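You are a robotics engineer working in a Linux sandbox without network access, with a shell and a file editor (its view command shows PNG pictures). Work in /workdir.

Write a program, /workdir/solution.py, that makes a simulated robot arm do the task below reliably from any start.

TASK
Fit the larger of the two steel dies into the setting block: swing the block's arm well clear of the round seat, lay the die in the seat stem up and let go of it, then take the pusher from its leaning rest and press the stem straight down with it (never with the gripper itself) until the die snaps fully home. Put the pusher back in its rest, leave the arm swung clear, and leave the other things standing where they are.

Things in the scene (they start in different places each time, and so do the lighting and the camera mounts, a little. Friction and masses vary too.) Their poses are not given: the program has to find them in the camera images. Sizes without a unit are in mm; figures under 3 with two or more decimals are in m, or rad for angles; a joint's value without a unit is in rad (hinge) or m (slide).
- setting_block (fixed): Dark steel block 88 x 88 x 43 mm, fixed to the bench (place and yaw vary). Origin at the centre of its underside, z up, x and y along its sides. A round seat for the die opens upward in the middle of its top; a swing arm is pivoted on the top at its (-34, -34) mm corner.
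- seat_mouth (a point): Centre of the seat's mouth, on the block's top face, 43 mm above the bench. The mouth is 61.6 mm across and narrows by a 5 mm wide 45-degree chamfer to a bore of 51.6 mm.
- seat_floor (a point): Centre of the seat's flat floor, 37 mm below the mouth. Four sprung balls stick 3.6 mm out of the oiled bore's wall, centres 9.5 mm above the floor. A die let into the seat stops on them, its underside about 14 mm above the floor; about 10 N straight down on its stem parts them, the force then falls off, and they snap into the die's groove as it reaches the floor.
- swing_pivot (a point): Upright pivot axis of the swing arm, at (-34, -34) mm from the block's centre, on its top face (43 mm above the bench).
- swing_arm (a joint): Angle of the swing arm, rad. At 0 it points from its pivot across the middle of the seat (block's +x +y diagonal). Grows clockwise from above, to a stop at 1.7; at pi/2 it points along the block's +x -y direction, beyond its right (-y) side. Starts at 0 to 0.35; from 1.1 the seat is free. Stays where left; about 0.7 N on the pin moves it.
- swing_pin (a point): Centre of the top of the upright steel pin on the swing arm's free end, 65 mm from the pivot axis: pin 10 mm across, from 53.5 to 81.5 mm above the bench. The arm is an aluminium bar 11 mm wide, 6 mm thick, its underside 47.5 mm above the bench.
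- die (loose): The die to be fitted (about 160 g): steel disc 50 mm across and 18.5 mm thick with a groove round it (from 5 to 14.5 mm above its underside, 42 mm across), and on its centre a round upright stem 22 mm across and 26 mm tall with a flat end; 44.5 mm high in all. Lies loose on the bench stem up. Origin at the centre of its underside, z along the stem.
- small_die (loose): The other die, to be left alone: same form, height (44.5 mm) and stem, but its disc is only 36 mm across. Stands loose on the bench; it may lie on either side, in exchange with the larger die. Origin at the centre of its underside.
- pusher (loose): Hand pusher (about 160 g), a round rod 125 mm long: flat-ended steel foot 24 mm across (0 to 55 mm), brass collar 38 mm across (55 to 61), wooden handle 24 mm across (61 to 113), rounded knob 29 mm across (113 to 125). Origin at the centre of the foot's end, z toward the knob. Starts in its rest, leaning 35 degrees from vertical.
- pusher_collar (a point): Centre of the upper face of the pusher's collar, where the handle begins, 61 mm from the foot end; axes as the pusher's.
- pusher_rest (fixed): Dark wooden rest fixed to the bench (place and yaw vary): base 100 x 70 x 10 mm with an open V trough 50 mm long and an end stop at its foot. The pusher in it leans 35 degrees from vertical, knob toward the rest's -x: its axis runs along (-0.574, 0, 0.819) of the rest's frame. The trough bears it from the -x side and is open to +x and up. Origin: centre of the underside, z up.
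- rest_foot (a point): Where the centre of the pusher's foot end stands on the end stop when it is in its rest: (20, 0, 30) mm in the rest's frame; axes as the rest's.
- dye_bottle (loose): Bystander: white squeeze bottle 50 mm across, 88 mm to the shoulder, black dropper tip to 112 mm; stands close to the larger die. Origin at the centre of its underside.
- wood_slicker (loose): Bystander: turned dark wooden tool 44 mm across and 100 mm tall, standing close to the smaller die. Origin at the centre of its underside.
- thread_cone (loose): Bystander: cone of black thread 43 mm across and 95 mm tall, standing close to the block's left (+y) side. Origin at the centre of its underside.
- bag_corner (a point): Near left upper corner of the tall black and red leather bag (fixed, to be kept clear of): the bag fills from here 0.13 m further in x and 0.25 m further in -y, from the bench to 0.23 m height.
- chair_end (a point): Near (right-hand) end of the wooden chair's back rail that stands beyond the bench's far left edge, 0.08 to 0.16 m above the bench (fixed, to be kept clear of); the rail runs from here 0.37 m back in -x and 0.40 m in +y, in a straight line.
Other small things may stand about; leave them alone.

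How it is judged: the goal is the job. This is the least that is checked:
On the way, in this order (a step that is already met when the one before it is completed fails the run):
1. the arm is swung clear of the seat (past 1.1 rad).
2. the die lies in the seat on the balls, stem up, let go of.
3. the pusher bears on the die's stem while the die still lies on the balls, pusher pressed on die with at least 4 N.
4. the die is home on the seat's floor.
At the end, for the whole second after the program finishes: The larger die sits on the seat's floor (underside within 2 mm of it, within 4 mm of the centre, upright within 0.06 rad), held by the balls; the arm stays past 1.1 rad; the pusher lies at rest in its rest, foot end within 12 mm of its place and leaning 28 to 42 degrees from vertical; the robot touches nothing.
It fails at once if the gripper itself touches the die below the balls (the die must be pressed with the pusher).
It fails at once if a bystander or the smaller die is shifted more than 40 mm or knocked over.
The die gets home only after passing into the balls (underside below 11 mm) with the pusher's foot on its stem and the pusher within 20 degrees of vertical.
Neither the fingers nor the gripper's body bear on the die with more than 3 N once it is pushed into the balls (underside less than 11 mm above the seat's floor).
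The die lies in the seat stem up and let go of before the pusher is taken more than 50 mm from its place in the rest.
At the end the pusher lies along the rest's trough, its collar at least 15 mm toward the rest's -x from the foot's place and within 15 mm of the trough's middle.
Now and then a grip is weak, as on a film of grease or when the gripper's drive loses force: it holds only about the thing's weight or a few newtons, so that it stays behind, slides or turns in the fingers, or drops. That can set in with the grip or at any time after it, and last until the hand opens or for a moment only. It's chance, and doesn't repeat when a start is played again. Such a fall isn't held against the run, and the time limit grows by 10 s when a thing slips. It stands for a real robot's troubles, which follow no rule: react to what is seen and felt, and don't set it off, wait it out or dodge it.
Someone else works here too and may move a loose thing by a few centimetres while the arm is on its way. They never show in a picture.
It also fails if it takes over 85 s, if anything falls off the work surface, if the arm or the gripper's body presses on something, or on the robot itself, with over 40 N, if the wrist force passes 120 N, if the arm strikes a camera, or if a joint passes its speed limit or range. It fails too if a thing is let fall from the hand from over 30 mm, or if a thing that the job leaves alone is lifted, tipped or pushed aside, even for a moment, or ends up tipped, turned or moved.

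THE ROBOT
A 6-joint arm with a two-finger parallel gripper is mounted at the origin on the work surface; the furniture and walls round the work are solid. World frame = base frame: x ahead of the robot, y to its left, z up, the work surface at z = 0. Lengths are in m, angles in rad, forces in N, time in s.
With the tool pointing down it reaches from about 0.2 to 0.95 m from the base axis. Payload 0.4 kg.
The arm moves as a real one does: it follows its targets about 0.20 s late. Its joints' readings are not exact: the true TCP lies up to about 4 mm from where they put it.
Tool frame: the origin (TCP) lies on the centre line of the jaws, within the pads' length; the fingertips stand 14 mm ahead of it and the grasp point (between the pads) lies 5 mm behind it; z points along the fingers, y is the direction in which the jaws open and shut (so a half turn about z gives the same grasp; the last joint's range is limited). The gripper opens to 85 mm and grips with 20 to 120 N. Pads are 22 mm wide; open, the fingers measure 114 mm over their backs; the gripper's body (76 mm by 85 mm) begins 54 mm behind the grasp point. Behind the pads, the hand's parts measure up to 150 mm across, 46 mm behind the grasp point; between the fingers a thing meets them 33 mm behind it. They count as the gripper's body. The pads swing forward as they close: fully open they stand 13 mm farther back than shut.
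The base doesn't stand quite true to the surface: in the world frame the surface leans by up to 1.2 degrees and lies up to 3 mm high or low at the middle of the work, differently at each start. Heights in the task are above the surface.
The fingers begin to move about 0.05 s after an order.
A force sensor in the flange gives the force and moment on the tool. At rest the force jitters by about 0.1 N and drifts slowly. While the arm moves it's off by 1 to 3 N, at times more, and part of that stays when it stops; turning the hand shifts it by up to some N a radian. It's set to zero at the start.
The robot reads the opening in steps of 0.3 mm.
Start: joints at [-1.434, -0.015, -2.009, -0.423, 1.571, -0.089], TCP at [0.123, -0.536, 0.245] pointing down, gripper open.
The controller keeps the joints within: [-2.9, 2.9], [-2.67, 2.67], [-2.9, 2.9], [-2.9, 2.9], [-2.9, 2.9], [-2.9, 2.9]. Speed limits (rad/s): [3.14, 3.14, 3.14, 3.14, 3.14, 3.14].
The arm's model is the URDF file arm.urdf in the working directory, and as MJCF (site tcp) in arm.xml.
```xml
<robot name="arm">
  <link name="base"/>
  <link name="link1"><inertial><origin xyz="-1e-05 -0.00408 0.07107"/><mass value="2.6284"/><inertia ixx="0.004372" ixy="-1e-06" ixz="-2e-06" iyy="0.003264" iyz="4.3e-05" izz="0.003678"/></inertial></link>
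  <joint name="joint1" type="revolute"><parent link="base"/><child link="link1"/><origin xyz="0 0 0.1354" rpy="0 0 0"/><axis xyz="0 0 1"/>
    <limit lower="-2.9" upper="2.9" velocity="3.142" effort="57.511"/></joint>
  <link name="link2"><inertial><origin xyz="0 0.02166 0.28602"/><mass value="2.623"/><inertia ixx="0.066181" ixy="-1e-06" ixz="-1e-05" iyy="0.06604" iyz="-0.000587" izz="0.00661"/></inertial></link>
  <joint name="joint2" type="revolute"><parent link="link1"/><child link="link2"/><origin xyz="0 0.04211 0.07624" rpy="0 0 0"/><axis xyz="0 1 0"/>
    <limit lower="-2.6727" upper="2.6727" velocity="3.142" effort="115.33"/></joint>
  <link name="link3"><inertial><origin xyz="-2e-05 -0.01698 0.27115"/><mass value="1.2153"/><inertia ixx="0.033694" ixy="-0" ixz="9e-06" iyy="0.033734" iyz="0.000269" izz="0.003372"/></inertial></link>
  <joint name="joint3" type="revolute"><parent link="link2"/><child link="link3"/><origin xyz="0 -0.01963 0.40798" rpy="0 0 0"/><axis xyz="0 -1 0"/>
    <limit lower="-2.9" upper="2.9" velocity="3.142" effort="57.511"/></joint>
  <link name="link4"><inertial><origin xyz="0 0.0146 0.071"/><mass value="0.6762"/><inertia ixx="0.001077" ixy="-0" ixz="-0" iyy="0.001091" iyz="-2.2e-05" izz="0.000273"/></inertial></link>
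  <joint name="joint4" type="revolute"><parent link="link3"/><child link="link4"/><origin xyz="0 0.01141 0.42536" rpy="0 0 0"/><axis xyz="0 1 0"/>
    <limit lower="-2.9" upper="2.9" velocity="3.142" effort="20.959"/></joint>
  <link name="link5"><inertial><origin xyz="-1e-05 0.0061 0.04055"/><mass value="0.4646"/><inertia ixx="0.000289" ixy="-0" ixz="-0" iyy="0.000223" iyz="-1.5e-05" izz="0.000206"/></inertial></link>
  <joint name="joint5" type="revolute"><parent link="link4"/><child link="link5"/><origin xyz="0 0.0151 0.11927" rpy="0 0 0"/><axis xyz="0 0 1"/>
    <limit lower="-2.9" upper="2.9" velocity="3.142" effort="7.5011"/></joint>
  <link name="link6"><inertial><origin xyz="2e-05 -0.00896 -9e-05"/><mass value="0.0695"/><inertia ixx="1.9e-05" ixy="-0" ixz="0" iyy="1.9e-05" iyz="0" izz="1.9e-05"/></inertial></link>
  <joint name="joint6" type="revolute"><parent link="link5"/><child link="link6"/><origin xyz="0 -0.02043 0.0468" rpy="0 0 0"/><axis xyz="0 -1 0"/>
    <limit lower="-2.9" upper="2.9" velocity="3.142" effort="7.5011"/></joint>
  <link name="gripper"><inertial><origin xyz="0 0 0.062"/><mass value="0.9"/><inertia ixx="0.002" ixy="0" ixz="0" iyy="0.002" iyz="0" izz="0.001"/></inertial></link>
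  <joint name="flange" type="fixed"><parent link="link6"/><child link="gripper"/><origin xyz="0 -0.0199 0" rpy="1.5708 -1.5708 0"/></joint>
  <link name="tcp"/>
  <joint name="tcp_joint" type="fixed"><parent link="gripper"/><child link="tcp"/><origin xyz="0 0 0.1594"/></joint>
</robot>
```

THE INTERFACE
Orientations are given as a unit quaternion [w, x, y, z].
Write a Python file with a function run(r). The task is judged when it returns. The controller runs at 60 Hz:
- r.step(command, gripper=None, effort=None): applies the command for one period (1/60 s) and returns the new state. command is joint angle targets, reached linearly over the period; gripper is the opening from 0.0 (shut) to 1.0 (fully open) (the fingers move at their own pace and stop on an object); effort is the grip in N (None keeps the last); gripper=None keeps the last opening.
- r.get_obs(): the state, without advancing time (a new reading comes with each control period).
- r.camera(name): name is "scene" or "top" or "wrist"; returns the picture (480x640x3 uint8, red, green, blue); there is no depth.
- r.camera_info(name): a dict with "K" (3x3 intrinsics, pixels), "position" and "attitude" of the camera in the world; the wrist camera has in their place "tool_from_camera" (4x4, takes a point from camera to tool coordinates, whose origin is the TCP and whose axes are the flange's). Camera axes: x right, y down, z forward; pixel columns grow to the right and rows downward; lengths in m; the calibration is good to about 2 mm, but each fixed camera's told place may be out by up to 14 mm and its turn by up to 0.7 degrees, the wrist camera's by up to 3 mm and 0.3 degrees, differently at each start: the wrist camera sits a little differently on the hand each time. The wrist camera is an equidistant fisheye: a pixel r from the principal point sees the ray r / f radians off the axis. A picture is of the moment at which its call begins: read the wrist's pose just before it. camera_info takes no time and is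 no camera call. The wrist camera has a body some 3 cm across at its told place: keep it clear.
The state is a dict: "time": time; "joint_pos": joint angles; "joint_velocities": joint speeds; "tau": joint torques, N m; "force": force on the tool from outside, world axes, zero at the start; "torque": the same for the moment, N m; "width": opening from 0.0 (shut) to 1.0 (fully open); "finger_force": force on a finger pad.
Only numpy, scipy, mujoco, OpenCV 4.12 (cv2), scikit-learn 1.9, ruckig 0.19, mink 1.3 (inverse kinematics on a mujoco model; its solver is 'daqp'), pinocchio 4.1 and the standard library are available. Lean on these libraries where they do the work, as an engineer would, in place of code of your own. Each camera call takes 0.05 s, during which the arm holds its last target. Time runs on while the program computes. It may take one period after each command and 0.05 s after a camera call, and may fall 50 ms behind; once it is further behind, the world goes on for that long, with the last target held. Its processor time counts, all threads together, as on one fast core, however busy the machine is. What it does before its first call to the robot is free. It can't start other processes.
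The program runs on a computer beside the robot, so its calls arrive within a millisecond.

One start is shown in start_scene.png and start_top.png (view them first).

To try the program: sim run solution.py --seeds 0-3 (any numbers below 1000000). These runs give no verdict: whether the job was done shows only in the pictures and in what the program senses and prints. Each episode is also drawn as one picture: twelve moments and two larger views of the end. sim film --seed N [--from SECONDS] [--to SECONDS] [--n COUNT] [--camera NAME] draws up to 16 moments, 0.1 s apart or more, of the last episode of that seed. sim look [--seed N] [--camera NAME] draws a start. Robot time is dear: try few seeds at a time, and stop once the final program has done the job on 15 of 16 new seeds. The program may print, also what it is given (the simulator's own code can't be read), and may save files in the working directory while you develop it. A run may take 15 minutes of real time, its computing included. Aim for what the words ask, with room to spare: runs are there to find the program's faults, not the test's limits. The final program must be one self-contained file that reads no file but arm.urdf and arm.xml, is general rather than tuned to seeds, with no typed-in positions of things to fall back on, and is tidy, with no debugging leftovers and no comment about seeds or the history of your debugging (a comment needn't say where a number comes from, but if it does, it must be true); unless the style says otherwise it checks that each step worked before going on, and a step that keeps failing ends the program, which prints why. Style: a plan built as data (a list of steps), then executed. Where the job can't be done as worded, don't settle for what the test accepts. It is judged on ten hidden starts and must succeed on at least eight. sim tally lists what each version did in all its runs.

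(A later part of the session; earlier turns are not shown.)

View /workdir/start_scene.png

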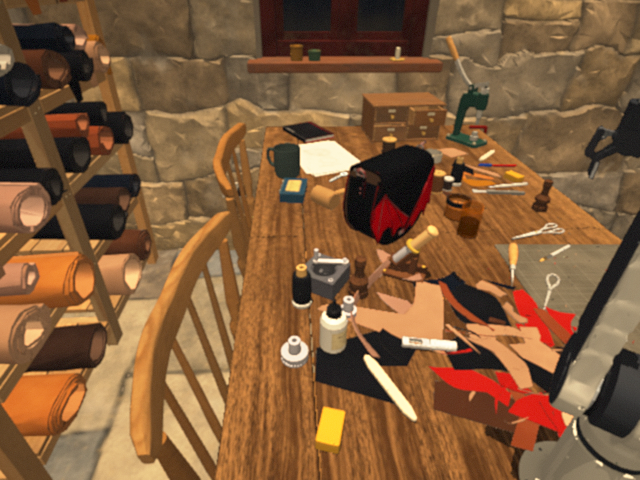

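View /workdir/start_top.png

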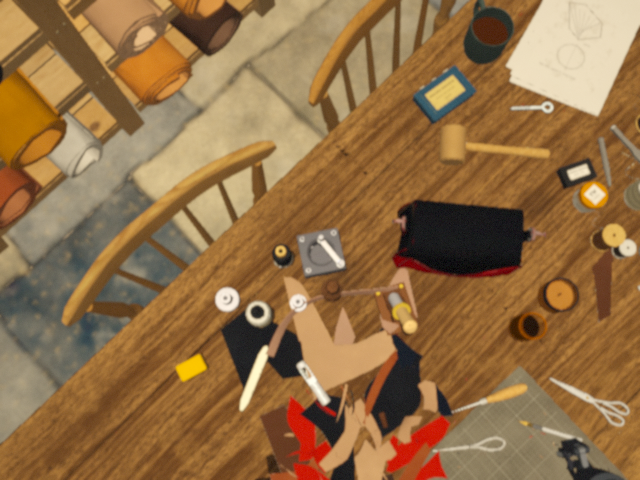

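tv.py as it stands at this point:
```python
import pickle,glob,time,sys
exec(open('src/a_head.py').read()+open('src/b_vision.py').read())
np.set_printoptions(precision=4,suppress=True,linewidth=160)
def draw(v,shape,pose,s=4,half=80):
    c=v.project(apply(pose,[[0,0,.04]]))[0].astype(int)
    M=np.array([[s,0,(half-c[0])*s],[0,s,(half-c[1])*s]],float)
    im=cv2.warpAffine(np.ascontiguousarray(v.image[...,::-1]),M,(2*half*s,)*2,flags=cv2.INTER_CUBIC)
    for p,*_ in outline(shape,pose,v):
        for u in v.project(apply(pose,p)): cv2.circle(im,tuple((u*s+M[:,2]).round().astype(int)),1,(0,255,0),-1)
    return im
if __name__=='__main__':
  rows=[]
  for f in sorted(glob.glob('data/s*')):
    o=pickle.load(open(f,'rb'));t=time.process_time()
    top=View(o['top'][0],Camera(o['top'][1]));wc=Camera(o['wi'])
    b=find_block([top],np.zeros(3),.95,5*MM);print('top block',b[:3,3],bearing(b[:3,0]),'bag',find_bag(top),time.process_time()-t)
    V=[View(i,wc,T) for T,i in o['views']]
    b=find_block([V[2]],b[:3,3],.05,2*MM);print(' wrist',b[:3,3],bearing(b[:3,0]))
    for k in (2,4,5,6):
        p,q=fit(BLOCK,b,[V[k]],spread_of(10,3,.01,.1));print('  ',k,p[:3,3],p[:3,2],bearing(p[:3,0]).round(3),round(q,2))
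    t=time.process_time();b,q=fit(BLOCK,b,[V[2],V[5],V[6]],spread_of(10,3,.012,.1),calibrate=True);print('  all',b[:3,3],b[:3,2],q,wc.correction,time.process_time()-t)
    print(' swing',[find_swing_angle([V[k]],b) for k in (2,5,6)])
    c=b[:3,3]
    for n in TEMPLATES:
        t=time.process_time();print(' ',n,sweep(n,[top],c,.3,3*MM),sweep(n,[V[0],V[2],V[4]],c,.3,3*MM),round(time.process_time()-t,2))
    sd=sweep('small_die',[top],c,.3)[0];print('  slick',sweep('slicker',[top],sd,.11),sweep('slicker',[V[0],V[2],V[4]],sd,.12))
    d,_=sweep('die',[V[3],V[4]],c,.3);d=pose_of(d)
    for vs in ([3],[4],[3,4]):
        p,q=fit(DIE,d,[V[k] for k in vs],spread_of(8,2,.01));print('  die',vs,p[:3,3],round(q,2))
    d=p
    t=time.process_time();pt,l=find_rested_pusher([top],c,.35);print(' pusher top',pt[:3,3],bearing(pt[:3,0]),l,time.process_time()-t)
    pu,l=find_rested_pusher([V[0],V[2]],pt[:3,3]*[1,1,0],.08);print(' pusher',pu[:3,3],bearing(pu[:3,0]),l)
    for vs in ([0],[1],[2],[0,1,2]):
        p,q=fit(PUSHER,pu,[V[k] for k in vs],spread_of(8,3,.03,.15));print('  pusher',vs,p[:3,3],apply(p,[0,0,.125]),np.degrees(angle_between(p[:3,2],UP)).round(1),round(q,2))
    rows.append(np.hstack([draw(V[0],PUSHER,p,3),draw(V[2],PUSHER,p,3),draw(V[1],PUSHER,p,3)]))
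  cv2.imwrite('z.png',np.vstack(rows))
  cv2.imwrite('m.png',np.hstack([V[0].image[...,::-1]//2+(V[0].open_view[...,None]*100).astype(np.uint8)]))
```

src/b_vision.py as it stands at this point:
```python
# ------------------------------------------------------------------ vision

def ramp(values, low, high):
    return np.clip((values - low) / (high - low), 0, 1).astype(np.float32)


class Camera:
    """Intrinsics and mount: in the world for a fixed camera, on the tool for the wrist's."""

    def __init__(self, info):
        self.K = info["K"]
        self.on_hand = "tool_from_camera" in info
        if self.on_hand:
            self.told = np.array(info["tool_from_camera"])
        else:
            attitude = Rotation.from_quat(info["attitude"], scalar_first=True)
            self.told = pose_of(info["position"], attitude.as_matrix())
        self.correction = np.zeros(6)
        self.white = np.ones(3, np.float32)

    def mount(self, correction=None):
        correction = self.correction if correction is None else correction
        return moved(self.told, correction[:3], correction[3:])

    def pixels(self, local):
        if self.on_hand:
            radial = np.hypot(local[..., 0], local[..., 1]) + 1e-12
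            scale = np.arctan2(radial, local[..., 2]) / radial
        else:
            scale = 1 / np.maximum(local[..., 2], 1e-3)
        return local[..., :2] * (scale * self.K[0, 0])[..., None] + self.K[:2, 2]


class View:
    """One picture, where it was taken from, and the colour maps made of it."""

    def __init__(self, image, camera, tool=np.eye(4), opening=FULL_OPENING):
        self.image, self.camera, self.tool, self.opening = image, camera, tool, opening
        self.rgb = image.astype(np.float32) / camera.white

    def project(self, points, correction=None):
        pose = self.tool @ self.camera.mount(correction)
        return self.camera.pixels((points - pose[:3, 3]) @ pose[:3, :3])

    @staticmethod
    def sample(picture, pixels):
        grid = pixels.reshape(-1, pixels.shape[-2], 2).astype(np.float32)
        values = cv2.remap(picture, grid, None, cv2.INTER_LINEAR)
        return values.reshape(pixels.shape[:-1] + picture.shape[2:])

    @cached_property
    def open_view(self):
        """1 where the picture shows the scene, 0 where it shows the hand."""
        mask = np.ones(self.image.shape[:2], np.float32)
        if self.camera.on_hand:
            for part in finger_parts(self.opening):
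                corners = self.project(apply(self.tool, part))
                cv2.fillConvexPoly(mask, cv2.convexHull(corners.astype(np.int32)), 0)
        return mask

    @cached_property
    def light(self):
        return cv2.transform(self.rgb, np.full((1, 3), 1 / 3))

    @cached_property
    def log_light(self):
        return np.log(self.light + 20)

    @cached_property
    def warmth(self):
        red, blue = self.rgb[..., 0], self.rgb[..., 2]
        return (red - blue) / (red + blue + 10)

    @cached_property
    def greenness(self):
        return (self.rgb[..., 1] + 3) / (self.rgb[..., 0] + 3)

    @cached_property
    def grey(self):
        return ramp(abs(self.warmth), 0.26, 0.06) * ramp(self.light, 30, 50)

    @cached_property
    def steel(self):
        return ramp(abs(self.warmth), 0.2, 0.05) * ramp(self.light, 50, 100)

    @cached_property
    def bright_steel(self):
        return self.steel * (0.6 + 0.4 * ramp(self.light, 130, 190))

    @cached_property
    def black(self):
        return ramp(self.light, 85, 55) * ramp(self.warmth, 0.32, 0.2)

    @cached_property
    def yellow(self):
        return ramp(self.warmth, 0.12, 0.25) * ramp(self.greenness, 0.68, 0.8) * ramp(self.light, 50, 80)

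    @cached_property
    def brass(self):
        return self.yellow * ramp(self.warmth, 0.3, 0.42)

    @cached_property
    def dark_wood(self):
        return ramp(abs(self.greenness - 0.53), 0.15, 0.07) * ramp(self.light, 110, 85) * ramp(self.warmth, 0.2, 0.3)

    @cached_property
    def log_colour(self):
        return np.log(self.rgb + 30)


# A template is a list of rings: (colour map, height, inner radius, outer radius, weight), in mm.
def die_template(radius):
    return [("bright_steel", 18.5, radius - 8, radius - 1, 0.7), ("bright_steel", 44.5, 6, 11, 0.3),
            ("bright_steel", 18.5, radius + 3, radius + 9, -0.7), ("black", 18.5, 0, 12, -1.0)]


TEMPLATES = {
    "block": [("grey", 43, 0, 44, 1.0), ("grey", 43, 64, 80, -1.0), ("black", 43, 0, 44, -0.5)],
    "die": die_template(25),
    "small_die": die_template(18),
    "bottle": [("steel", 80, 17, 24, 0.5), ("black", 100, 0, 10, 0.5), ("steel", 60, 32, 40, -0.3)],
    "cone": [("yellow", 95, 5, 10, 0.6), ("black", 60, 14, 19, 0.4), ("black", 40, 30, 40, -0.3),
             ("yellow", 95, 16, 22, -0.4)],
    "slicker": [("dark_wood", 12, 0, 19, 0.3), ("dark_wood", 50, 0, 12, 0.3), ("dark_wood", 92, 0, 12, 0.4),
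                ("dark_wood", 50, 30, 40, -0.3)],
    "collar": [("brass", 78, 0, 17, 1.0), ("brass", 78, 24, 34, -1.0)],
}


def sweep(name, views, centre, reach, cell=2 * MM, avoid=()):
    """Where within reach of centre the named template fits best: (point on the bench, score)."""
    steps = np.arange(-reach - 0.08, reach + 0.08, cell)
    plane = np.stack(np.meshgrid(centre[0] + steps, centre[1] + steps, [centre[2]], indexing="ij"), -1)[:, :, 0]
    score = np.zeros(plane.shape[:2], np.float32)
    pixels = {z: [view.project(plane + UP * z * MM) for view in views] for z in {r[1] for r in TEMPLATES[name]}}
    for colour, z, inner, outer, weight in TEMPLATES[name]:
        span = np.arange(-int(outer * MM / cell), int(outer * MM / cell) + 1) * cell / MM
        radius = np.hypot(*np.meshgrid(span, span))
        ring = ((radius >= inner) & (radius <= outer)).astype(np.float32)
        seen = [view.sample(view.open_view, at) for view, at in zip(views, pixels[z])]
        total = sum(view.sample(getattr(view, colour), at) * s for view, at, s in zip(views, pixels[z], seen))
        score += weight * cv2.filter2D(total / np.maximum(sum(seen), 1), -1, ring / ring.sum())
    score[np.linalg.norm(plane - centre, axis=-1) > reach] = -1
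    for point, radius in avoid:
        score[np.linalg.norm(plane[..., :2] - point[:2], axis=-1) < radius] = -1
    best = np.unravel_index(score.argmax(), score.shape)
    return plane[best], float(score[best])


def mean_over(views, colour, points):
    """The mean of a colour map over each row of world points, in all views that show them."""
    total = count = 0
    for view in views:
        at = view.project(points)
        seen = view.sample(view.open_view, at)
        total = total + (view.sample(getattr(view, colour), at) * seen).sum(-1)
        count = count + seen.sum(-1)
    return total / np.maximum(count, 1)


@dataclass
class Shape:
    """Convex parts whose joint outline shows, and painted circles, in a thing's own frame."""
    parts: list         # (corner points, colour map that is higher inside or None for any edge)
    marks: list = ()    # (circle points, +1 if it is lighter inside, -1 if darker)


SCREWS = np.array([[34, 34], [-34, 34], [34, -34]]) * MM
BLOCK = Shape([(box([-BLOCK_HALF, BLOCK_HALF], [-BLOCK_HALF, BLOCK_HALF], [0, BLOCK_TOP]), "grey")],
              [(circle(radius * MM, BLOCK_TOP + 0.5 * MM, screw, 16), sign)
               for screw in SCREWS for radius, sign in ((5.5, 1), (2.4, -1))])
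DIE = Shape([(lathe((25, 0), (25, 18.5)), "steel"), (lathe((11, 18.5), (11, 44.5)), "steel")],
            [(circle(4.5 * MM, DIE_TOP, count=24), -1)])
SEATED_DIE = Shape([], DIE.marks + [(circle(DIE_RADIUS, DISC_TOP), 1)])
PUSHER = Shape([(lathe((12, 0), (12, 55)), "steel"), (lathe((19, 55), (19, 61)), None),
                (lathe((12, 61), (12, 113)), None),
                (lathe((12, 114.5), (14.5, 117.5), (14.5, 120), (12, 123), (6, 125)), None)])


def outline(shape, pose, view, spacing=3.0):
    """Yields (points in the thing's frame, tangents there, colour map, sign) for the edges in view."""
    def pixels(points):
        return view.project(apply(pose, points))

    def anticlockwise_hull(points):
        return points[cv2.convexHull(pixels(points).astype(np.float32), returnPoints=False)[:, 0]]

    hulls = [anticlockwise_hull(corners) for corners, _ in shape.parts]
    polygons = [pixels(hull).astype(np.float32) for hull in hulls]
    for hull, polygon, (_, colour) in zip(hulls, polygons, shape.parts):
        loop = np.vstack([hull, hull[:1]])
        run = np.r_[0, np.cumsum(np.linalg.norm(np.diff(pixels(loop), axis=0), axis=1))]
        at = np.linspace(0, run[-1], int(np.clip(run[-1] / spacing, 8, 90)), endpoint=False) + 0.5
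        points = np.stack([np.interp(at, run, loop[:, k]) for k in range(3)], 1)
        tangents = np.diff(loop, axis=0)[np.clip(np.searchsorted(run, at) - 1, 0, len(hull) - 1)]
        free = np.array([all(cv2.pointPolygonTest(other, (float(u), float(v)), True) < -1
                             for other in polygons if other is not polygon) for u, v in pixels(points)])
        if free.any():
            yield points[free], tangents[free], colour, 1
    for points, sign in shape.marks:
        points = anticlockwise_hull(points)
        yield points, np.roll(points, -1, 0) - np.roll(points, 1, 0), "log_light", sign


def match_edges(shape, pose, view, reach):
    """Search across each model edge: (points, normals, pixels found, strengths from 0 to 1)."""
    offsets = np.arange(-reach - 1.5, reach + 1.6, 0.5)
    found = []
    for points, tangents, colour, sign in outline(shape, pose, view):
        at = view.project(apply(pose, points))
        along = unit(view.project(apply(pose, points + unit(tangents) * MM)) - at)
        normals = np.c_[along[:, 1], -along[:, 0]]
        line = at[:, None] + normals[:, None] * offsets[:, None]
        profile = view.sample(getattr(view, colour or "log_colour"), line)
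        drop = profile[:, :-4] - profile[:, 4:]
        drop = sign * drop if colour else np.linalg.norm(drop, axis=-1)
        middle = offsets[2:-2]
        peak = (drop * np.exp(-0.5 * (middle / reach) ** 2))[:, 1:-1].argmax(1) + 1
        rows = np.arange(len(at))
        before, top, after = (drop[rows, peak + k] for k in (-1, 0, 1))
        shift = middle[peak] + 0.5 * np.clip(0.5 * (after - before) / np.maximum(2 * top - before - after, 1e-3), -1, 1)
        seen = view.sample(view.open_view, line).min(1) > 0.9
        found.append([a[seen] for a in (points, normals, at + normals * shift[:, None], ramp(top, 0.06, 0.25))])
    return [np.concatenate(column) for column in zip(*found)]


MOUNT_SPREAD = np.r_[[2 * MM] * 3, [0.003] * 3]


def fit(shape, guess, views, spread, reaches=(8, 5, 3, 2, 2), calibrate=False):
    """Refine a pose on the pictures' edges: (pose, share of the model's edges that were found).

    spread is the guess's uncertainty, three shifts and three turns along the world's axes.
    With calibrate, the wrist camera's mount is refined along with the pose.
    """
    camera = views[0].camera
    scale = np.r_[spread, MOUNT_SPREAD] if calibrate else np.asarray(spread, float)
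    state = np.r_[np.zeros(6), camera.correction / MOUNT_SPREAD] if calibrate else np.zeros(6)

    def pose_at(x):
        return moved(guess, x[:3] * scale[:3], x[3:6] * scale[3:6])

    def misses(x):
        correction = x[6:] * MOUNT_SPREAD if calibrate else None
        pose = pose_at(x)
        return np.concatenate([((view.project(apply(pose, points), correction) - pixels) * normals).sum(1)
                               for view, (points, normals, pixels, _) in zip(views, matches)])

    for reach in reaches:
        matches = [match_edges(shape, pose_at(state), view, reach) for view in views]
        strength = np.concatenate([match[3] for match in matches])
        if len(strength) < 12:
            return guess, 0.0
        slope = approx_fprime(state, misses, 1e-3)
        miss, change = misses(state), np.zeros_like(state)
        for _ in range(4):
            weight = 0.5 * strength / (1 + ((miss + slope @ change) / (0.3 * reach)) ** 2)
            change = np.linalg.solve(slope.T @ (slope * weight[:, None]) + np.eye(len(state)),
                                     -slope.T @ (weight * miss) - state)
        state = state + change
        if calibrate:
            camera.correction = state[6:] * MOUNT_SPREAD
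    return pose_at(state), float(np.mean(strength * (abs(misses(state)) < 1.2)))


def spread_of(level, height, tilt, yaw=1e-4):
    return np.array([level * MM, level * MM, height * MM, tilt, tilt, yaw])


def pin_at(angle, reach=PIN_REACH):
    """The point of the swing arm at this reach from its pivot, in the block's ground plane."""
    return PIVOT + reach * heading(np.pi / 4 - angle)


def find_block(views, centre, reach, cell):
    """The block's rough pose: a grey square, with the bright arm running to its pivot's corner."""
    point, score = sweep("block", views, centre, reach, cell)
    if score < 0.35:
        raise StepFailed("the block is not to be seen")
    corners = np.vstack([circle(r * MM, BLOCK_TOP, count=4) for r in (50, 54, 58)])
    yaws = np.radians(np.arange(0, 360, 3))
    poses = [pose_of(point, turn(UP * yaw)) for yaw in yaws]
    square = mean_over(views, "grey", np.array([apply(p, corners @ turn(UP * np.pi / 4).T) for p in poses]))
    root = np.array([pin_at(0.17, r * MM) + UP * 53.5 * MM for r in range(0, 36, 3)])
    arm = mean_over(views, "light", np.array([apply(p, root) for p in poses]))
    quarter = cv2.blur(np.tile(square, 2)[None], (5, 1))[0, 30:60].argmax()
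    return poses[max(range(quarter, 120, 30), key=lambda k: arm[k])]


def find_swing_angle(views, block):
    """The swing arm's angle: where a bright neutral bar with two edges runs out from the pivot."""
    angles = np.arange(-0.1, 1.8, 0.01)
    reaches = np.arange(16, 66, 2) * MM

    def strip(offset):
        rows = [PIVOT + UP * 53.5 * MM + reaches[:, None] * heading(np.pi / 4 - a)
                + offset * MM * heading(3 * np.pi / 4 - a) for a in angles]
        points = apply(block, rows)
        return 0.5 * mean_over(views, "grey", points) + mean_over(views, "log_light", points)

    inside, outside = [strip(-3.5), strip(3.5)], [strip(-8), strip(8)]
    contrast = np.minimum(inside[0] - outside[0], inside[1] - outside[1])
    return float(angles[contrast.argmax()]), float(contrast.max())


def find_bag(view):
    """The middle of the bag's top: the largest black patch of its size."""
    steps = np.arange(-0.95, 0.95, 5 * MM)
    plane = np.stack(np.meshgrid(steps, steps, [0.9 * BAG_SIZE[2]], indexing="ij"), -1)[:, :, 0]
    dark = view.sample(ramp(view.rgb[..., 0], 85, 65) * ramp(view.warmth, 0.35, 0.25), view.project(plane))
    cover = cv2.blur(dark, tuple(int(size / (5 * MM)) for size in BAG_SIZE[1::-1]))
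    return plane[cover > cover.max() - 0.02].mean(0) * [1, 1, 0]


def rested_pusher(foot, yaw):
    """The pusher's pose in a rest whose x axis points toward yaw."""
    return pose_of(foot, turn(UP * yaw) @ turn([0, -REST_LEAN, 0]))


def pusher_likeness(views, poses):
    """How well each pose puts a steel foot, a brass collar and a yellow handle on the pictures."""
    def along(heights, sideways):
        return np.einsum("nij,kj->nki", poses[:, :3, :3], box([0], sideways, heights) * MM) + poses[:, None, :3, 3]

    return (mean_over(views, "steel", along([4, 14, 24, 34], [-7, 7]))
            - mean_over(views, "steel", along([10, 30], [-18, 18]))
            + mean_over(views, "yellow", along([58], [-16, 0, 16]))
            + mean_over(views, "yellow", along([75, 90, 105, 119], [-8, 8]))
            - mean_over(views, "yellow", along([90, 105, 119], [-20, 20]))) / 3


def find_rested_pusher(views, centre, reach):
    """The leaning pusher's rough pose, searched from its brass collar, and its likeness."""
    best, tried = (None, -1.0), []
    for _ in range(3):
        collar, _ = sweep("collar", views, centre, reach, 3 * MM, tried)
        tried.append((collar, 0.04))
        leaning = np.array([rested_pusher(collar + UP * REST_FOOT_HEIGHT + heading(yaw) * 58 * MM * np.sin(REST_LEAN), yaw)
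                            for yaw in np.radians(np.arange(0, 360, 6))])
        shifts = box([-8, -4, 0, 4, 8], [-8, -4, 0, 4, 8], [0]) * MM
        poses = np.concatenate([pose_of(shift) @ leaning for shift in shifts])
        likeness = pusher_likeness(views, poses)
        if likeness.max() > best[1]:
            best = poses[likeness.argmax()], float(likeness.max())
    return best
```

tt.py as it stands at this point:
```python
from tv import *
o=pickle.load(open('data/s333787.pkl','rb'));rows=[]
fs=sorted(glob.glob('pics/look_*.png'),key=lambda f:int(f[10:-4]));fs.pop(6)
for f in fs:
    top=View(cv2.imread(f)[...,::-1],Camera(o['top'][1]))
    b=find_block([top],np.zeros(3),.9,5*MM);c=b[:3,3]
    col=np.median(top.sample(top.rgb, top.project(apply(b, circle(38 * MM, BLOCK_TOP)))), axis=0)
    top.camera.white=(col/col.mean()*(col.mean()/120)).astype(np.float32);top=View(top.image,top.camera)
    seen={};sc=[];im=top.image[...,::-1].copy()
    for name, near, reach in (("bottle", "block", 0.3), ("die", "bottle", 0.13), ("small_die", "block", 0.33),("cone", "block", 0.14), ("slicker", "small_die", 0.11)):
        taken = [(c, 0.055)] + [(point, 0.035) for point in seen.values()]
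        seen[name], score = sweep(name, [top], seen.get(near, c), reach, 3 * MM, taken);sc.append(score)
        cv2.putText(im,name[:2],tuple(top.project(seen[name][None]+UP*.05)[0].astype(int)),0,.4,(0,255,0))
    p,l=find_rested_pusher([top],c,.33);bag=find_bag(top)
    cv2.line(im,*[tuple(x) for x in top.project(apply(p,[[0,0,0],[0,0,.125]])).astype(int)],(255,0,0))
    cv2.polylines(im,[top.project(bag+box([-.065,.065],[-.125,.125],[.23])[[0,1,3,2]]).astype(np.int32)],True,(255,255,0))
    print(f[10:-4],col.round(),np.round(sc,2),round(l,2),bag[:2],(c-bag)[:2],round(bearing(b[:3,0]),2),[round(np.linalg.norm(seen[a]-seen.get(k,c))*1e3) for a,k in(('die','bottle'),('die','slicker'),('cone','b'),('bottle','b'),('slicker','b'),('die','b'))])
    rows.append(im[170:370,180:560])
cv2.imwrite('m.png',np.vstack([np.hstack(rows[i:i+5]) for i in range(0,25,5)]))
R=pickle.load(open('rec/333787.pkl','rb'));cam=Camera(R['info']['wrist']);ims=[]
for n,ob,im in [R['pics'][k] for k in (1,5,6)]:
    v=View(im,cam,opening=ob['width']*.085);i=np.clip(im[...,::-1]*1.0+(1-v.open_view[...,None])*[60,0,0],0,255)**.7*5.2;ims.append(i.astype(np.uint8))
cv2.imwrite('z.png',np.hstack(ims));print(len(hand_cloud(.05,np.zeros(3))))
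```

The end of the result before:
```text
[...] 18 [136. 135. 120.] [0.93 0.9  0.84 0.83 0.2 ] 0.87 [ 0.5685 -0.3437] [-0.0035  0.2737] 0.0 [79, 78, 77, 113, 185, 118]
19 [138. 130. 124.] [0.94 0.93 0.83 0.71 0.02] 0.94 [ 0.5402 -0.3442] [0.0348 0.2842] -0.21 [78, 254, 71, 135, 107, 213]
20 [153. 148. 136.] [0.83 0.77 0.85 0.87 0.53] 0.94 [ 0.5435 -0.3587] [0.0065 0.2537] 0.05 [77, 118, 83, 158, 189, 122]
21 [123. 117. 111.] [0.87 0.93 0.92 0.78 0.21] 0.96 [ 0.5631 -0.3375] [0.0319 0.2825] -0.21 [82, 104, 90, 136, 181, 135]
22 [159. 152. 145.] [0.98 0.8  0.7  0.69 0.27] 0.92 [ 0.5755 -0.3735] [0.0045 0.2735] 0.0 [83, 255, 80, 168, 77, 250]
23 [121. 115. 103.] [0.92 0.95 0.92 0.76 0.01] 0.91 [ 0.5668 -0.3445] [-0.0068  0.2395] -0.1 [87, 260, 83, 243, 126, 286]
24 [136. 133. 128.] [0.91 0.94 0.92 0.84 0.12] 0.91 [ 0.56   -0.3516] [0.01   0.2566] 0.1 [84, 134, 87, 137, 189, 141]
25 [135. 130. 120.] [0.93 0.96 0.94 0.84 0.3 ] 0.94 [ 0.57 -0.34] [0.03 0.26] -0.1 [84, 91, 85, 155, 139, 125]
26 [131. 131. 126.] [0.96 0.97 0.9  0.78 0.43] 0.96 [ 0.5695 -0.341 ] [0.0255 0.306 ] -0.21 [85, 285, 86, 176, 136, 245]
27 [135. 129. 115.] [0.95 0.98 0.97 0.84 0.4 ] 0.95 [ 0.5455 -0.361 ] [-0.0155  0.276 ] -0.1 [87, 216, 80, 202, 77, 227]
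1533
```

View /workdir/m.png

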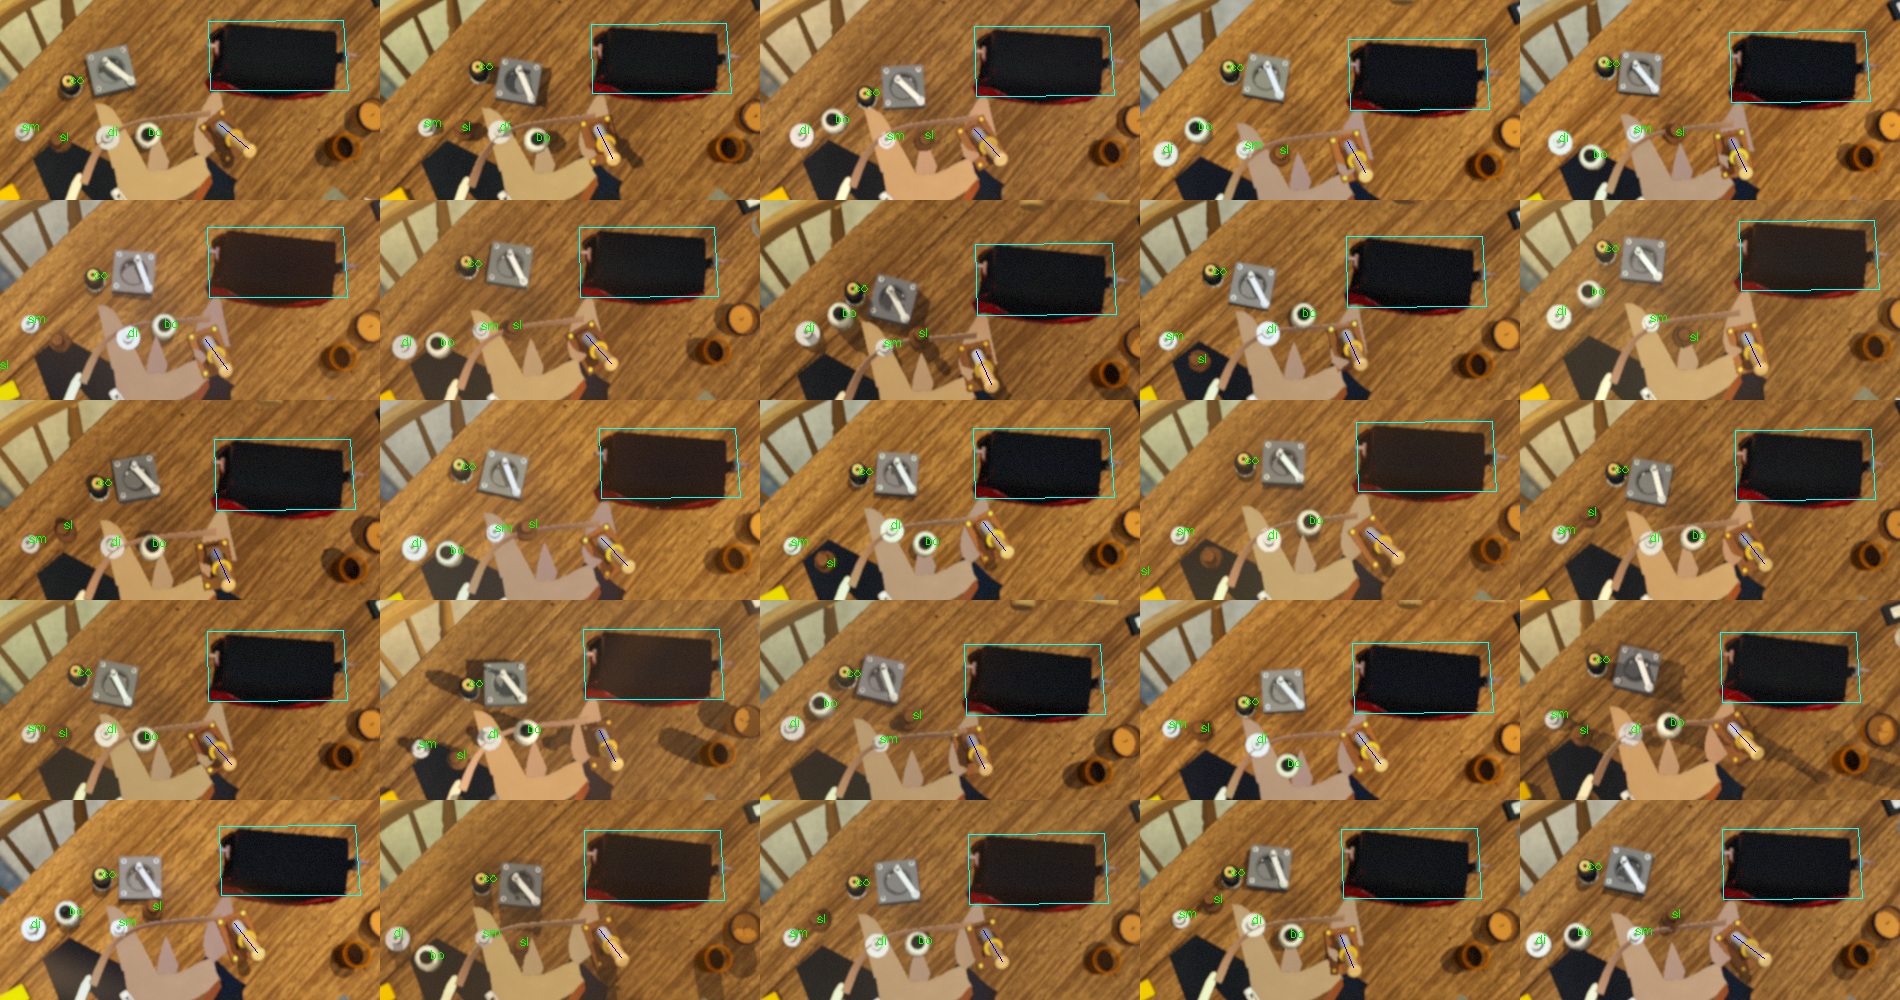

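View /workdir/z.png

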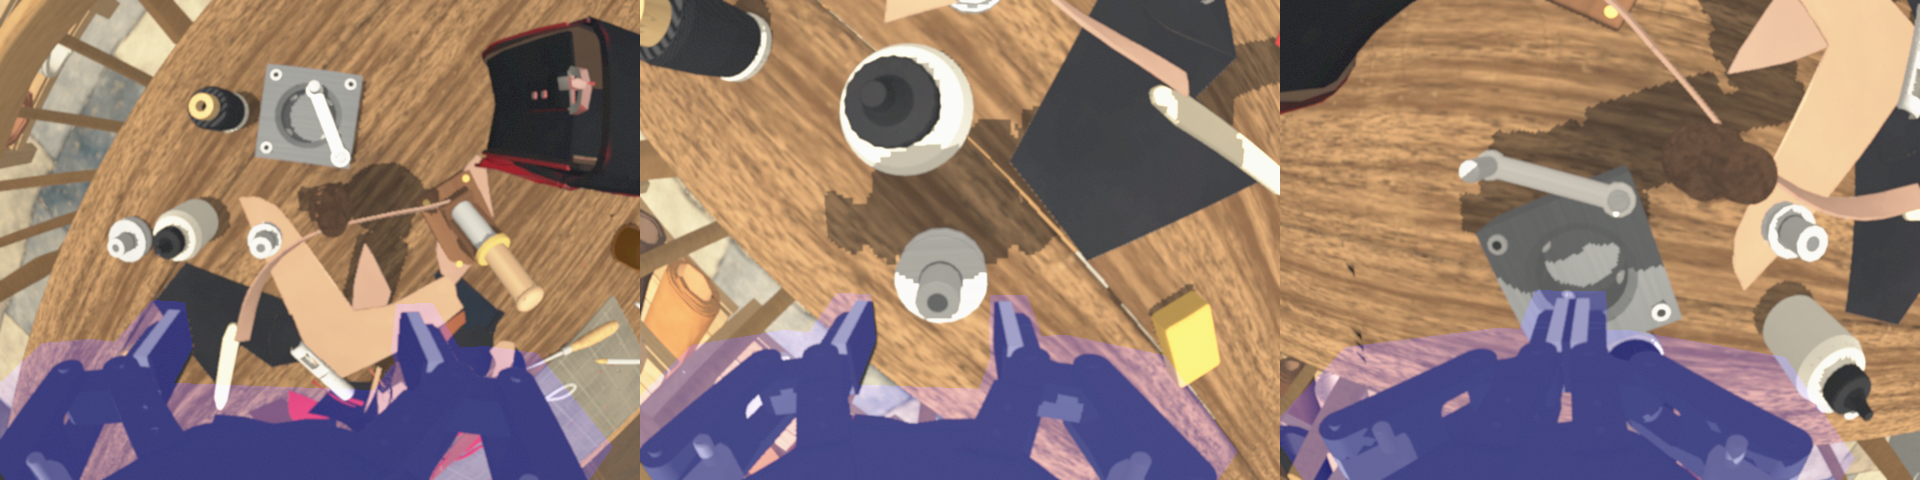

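```bash
cd /workdir; python - <<'E'
s=open('src/b_vision.py').read()
i=s.index('    @cached_property\n    def dark_wood');j=s.index('    @cached_property\n    def log_colour')
s=s[:i]+'''    @cached_property
    def dark_wood(self):
        """Redder and darker than the bench, which is the commonest warm colour in any picture."""
        bench = self.warmth[::4, ::4] > 0.3
        greenness = self.greenness / np.median(self.greenness[::4, ::4][bench])
        light = self.light / np.median(self.light[::4, ::4][bench])
        return (ramp(greenness, 0.99, 0.91) * ramp(greenness, 0.55, 0.7) * ramp(light, 1.0, 0.8)
                * ramp(self.warmth, 0.15, 0.25))

'''+s[j:]
open('src/b_vision.py','w').write(s)
s=open('tt.py').read().replace("*(col.mean()/120)","");s=s[:s.index("R=pickle")]
open('tt.py','w').write(s)
E
python tt.py | cut -c1-60; python tv.py | grep "slick "
```

View /workdir/z.png

```text
1 [142. 142. 129.] [0.89 0.96 0.94 0.82 0.61] 0.89 [ 0.5844 
2 [130. 126. 118.] [0.87 0.91 0.9  0.82 0.63] 0.93 [ 0.5795 
3 [135. 132. 124.] [0.95 0.99 0.95 0.81 0.61] 0.94 [ 0.5743 
4 [146. 146. 128.] [0.98 0.98 0.82 0.81 0.75] 0.89 [ 0.5497 
5 [145. 138. 125.] [0.95 0.89 0.75 0.76 0.79] 0.94 [ 0.5633 
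6 [158. 147. 143.] [0.78 0.76 0.93 0.62 0.36] 0.87 [ 0.5726 
8 [138. 133. 120.] [0.91 0.99 0.97 0.76 0.24] 0.94 [ 0.5725 
9 [121. 114. 109.] [0.94 0.94 0.91 0.83 0.61] 0.96 [ 0.5405 
10 [143. 141. 134.] [0.92 0.94 0.98 0.8  0.71] 0.86 [ 0.555 
11 [147. 142. 135.] [0.84 0.98 0.96 0.65 0.21] 0.93 [ 0.585 
12 [115. 110.  98.] [0.95 0.96 0.93 0.86 0.63] 0.94 [ 0.5497
13 [156. 150. 134.] [0.79 0.81 0.59 0.64 0.29] 0.95 [ 0.5703
14 [144. 135. 125.] [0.92 0.89 0.95 0.79 0.73] 0.9 [ 0.5705 
15 [139. 132. 120.] [0.93 0.95 0.94 0.73 0.29] 0.95 [ 0.5825
16 [132. 127. 116.] [0.91 0.97 0.95 0.82 0.58] 0.93 [ 0.5671
17 [134. 129. 114.] [0.91 0.97 0.97 0.75 0.24] 0.87 [ 0.565 
18 [136. 135. 120.] [0.9  0.92 0.87 0.82 0.48] 0.87 [ 0.5685
19 [138. 130. 124.] [0.9  0.97 0.88 0.68 0.41] 0.94 [ 0.5404
20 [153. 148. 136.] [0.81 0.78 0.91 0.86 0.73] 0.96 [ 0.543 
21 [123. 117. 111.] [0.87 0.92 0.91 0.78 0.55] 0.96 [ 0.5631
22 [159. 152. 145.] [0.97 0.83 0.76 0.65 0.77] 0.94 [ 0.5757
23 [121. 115. 103.] [0.94 0.93 0.88 0.78 0.16] 0.91 [ 0.5668
24 [136. 133. 128.] [0.9  0.96 0.95 0.82 0.5 ] 0.91 [ 0.56  
25 [135. 130. 120.] [0.93 0.97 0.97 0.83 0.66] 0.95 [ 0.57 -
26 [131. 131. 126.] [0.95 0.98 0.92 0.77 0.68] 0.96 [ 0.5695
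27 [135. 129. 115.] [0.95 0.99 0.97 0.84 0.68] 0.95 [ 0.5455
  slick (array([ 0.4218, -0.1714, -0.0026]), 0.6621913313865662) (array([ 0.4158, -0.1574, -0.0026]), 0.1490599662065506)
  slick (array([ 0.4463,  0.0087, -0.0016]), 0.6518360376358032) (array([ 0.5783,  0.1367, -0.0016]), 0.13605332374572754)
  slick (array([ 0.483 , -0.1213,  0.0013]), 0.603479266166687) (array([ 0.475 , -0.1233,  0.0013]), 0.25460195541381836)
  slick (array([ 0.4054,  0.0609, -0.001 ]), 0.6516001224517822) (array([ 0.4134,  0.0429, -0.001 ]), 0.24650999903678894)
```

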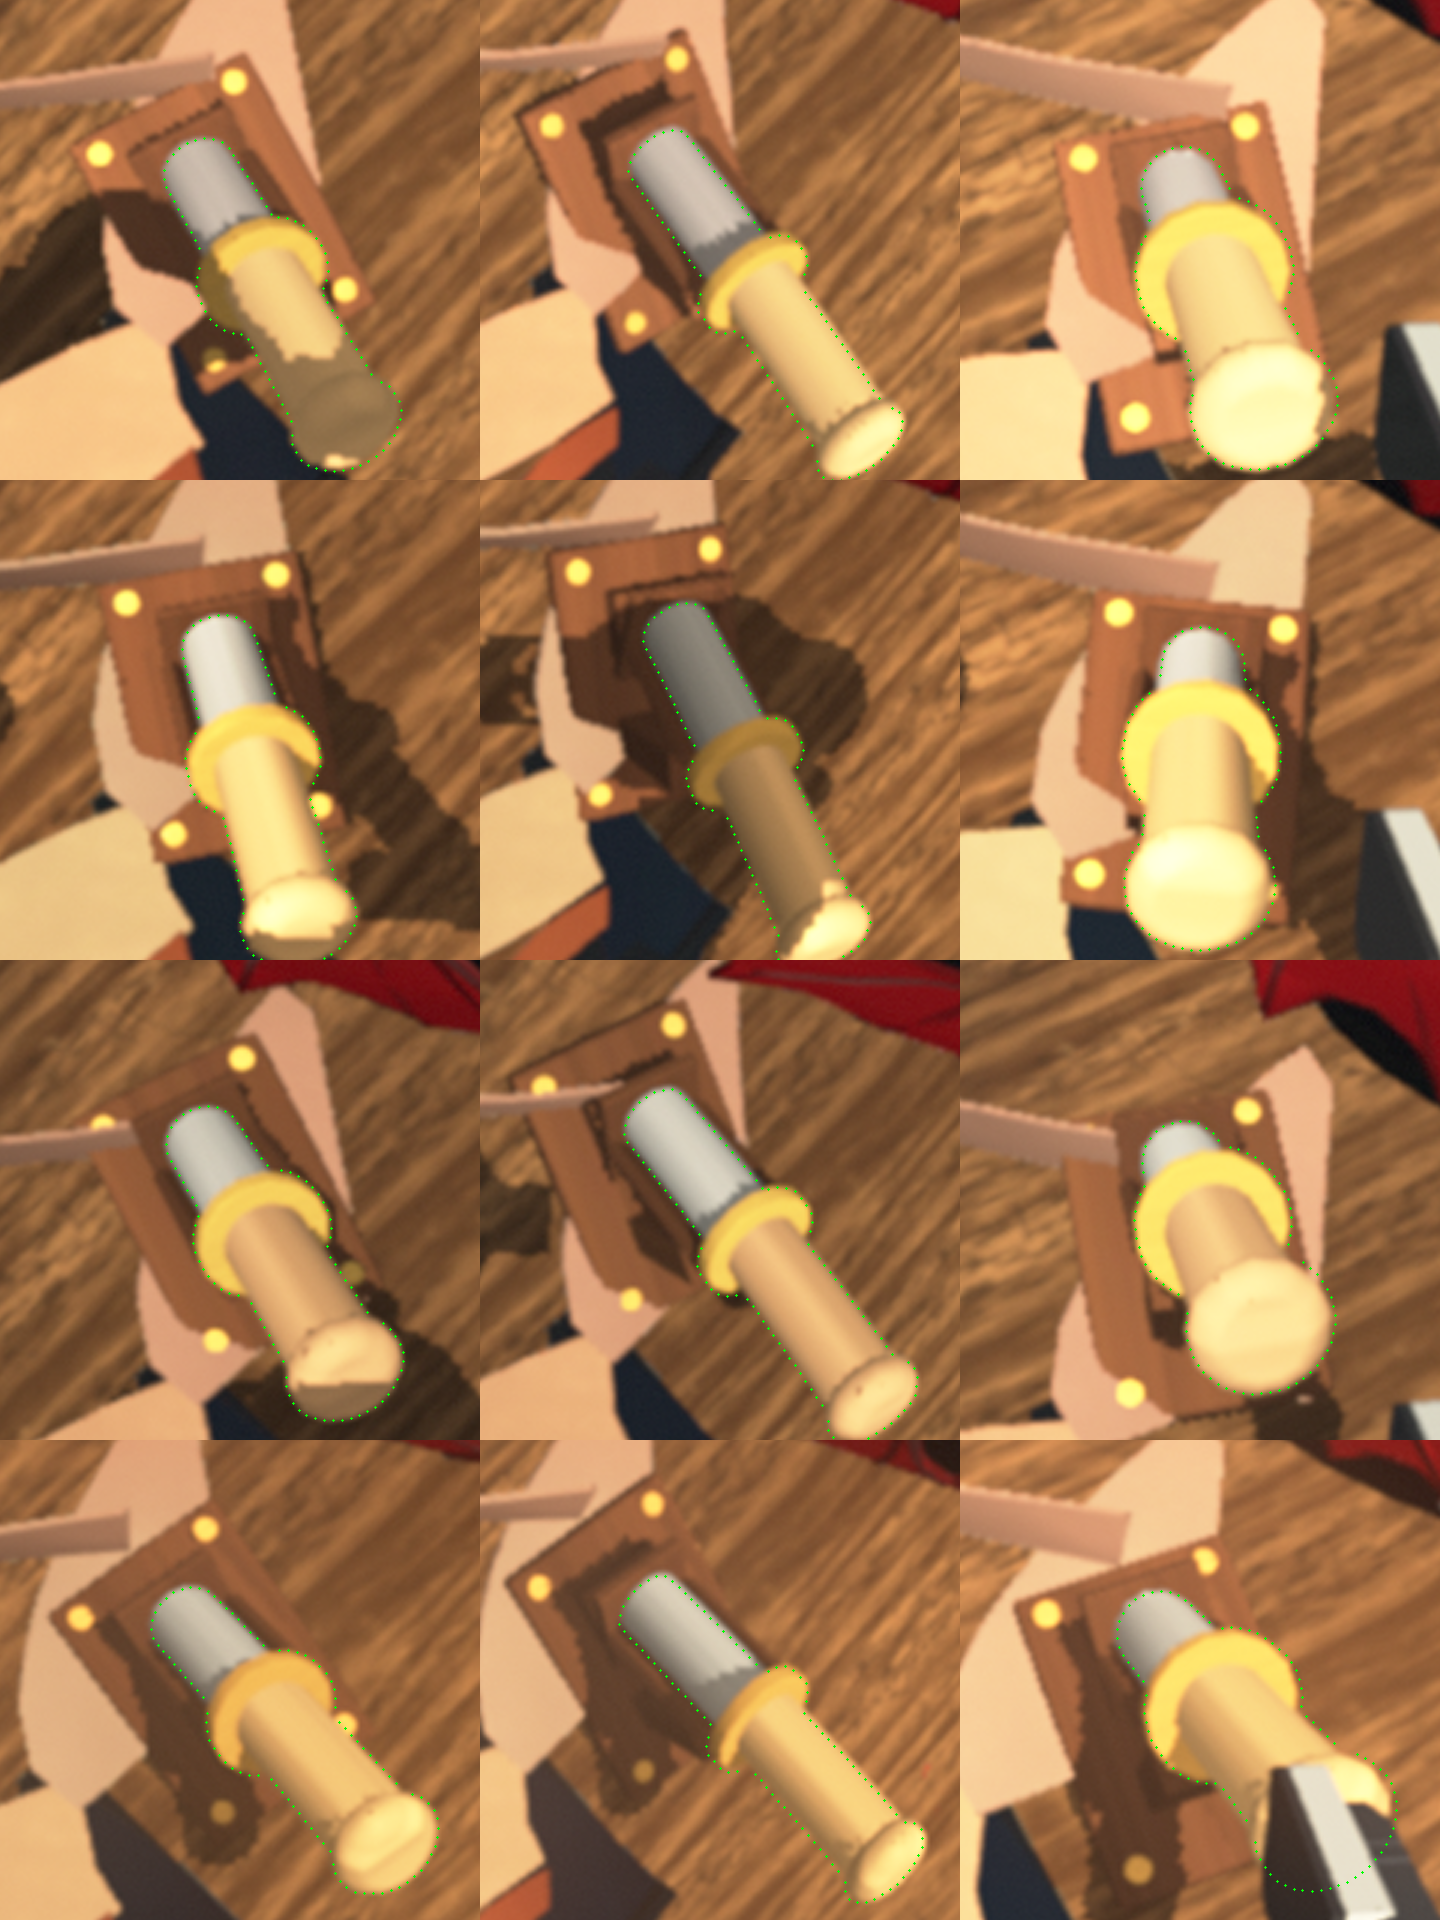

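```bash
cd /workdir; cat > ts.py <<'E'
from tv import *
def stats(v,pt,tag):
    px=v.project(np.vstack([circle(r*MM,z*MM,pt[:2],12) for r,z in((6,92),(10,92),(12,12),(6,50))]))
    c=v.sample(v.rgb,px);b=v.rgb[::4,::4][v.warmth[::4,::4]>.3]
    ring=v.sample(v.rgb,v.project(np.vstack([circle(r,0,pt[:2],90) for r in(.04,.06,.08,.1)])));ring=ring[(ring[:,0]-ring[:,2])/(ring[:,0]+ring[:,2]+10)>.3]
    f=lambda c:np.c_[c[:,1]/c[:,0],c[:,2]/c[:,1],c.mean(1),(c[:,0]-c[:,1])/(c[:,1]-c[:,2]+1e-3)]
    print(tag,'slick',np.median(f(c),0).round(2),'all',np.median(f(b),0).round(2),'ring',np.median(f(ring),0).round(2),np.percentile(f(ring)[:,3],[10,90]).round(2))
o=pickle.load(open('data/s333787.pkl','rb'))
for k in (1,6,8,11,13,15,17,23,5):
    top=View(cv2.imread(f'pics/look_{k}.png')[...,::-1],Camera(o['top'][1]))
    c=find_block([top],np.zeros(3),.9,5*MM)[:3,3];bo=sweep('bottle',[top],c,.3)[0];d=sweep('die',[top],bo,.13)[0]
    sd=sweep('small_die',[top],c,.33,avoid=[(c,.055),(bo,.035),(d,.035)])[0];p,s=sweep('slicker',[top],sd,.11);stats(top,p,f'{k} {s:.2f}')
for f,p in zip(sorted(glob.glob('data/s*')),([.416,-.158],[.44,.005],[.475,-.124],[.414,.042])):
    o=pickle.load(open(f,'rb'))
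    for k in(2,3,4): stats(View(o['views'][k][1],Camera(o['wi']),o['views'][k][0]),np.array(p),'w')
E
python ts.py
```

```text
1 0.65 slick [ 0.63  0.52 81.81  1.2 ] all [  0.68    nan 100.     0.86] ring [ 0.68  0.47 98.64  0.9 ] [0.8  1.04]
6 0.37 slick [ 0.65  0.59 81.78  1.3 ] all [  0.69   0.5  106.33   0.9 ] ring [  0.69   0.52 110.17   0.93] [0.84 1.08]
8 0.29 slick [ 0.65  0.56 85.74  1.25] all [ 0.68  0.49 98.67  0.92] ring [ 0.68  0.53 95.26  0.99] [0.87 1.11]
11 0.23 slick [ 0.67  0.58 86.58  1.16] all [  0.7    0.5  102.     0.85] ring [  0.7    0.54 100.77   0.93] [0.83 1.04]
13 0.31 slick [ 0.65  0.59 87.67  1.28] all [  0.69   0.47 108.33   0.86] ring [  0.69   0.51 107.66   0.95] [0.85 1.08]
15 0.32 slick [ 0.64  0.53 89.49  1.17] all [  0.68   0.48 101.33   0.88] ring [  0.68   0.48 101.67   0.92] [0.82 1.08]
17 0.27 slick [ 0.64  0.54 77.57  1.21] all [ 0.68  0.47 95.33  0.9 ] ring [ 0.68  0.49 98.42  0.94] [0.84 1.05]
23 0.20 slick [ 0.65  0.55 86.14  1.2 ] all [ 0.68  0.49 95.33  0.9 ] ring [ 0.69  0.55 90.21  0.98] [0.8  1.15]
5 0.79 slick [ 0.61  0.5  74.01  1.3 ] all [  0.68    nan 105.33   0.87] ring [  0.67   0.45 102.24   0.94] [0.84 1.08]
w slick [ 0.68  0.67 60.09  1.52] all [  0.68   0.59 110.33   1.16] ring [ 0.68  0.6  99.61  1.21] [1.12 1.55]
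w slick [ 0.67  0.67 89.63  1.5 ] all [  0.68   0.59 113.33   1.15] ring [  0.68   0.6  108.16   1.19] [1.13 1.64]
w slick [ 0.65  0.64 91.85  1.52] all [  0.68   0.59 108.33   1.17] ring [  0.68   0.6  103.34   1.21] [1.12 1.54]
w slick [ 0.64  0.66 61.6   1.59] all [  0.67   0.58 104.33   1.2 ] ring [  0.67   0.58 108.06   1.2 ] [1.13 1.38]
w slick [ 0.63  0.62 88.95  1.56] all [  0.67   0.58 104.33   1.19] ring [ 0.67  0.58 99.12  1.19] [1.12 1.32]
w slick [ 0.64  0.65 67.55  1.6 ] all [  0.67   0.58 101.67   1.2 ] ring [  0.67   0.58 104.08   1.2 ] [1.13 1.37]
w slick [ 0.65  0.65 81.76  1.54] all [ 0.69  0.6  97.33  1.16] ring [ 0.69  0.62 84.73  1.19] [1.09 1.3 ]
w slick [ 0.66  0.67 68.42  1.55] all [ 0.69  0.6  97.67  1.15] ring [ 0.68  0.61 88.91  1.18] [1.11 1.46]
w slick [ 0.65  0.65 81.18  1.55] all [ 0.69  0.6  96.    1.16] ring [ 0.69  0.62 84.49  1.18] [1.1  1.33]
w slick [ 0.63  0.64 82.02  1.62] all [  0.67   0.59 108.67   1.23] ring [  0.66   0.59 108.46   1.26] [1.16 1.57]
w slick [ 0.64  0.65 66.57  1.6 ] all [  0.67   0.59 107.     1.21] ring [  0.67   0.59 107.77   1.23] [1.15 1.42]
w slick [ 0.63  0.64 74.64  1.63] all [  0.67   0.59 105.     1.23] ring [  0.66   0.59 105.73   1.25] [1.17 1.58]
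/workdir/ts.py:6: RuntimeWarning: divide by zero encountered in divide
  f=lambda c:np.c_[c[:,1]/c[:,0],c[:,2]/c[:,1],c.mean(1),(c[:,0]-c[:,1])/(c[:,1]-c[:,2]+1e-3)]
/workdir/ts.py:6: RuntimeWarning: invalid value encountered in divide
  f=lambda c:np.c_[c[:,1]/c[:,0],c[:,2]/c[:,1],c.mean(1),(c[:,0]-c[:,1])/(c[:,1]-c[:,2]+1e-3)]
```

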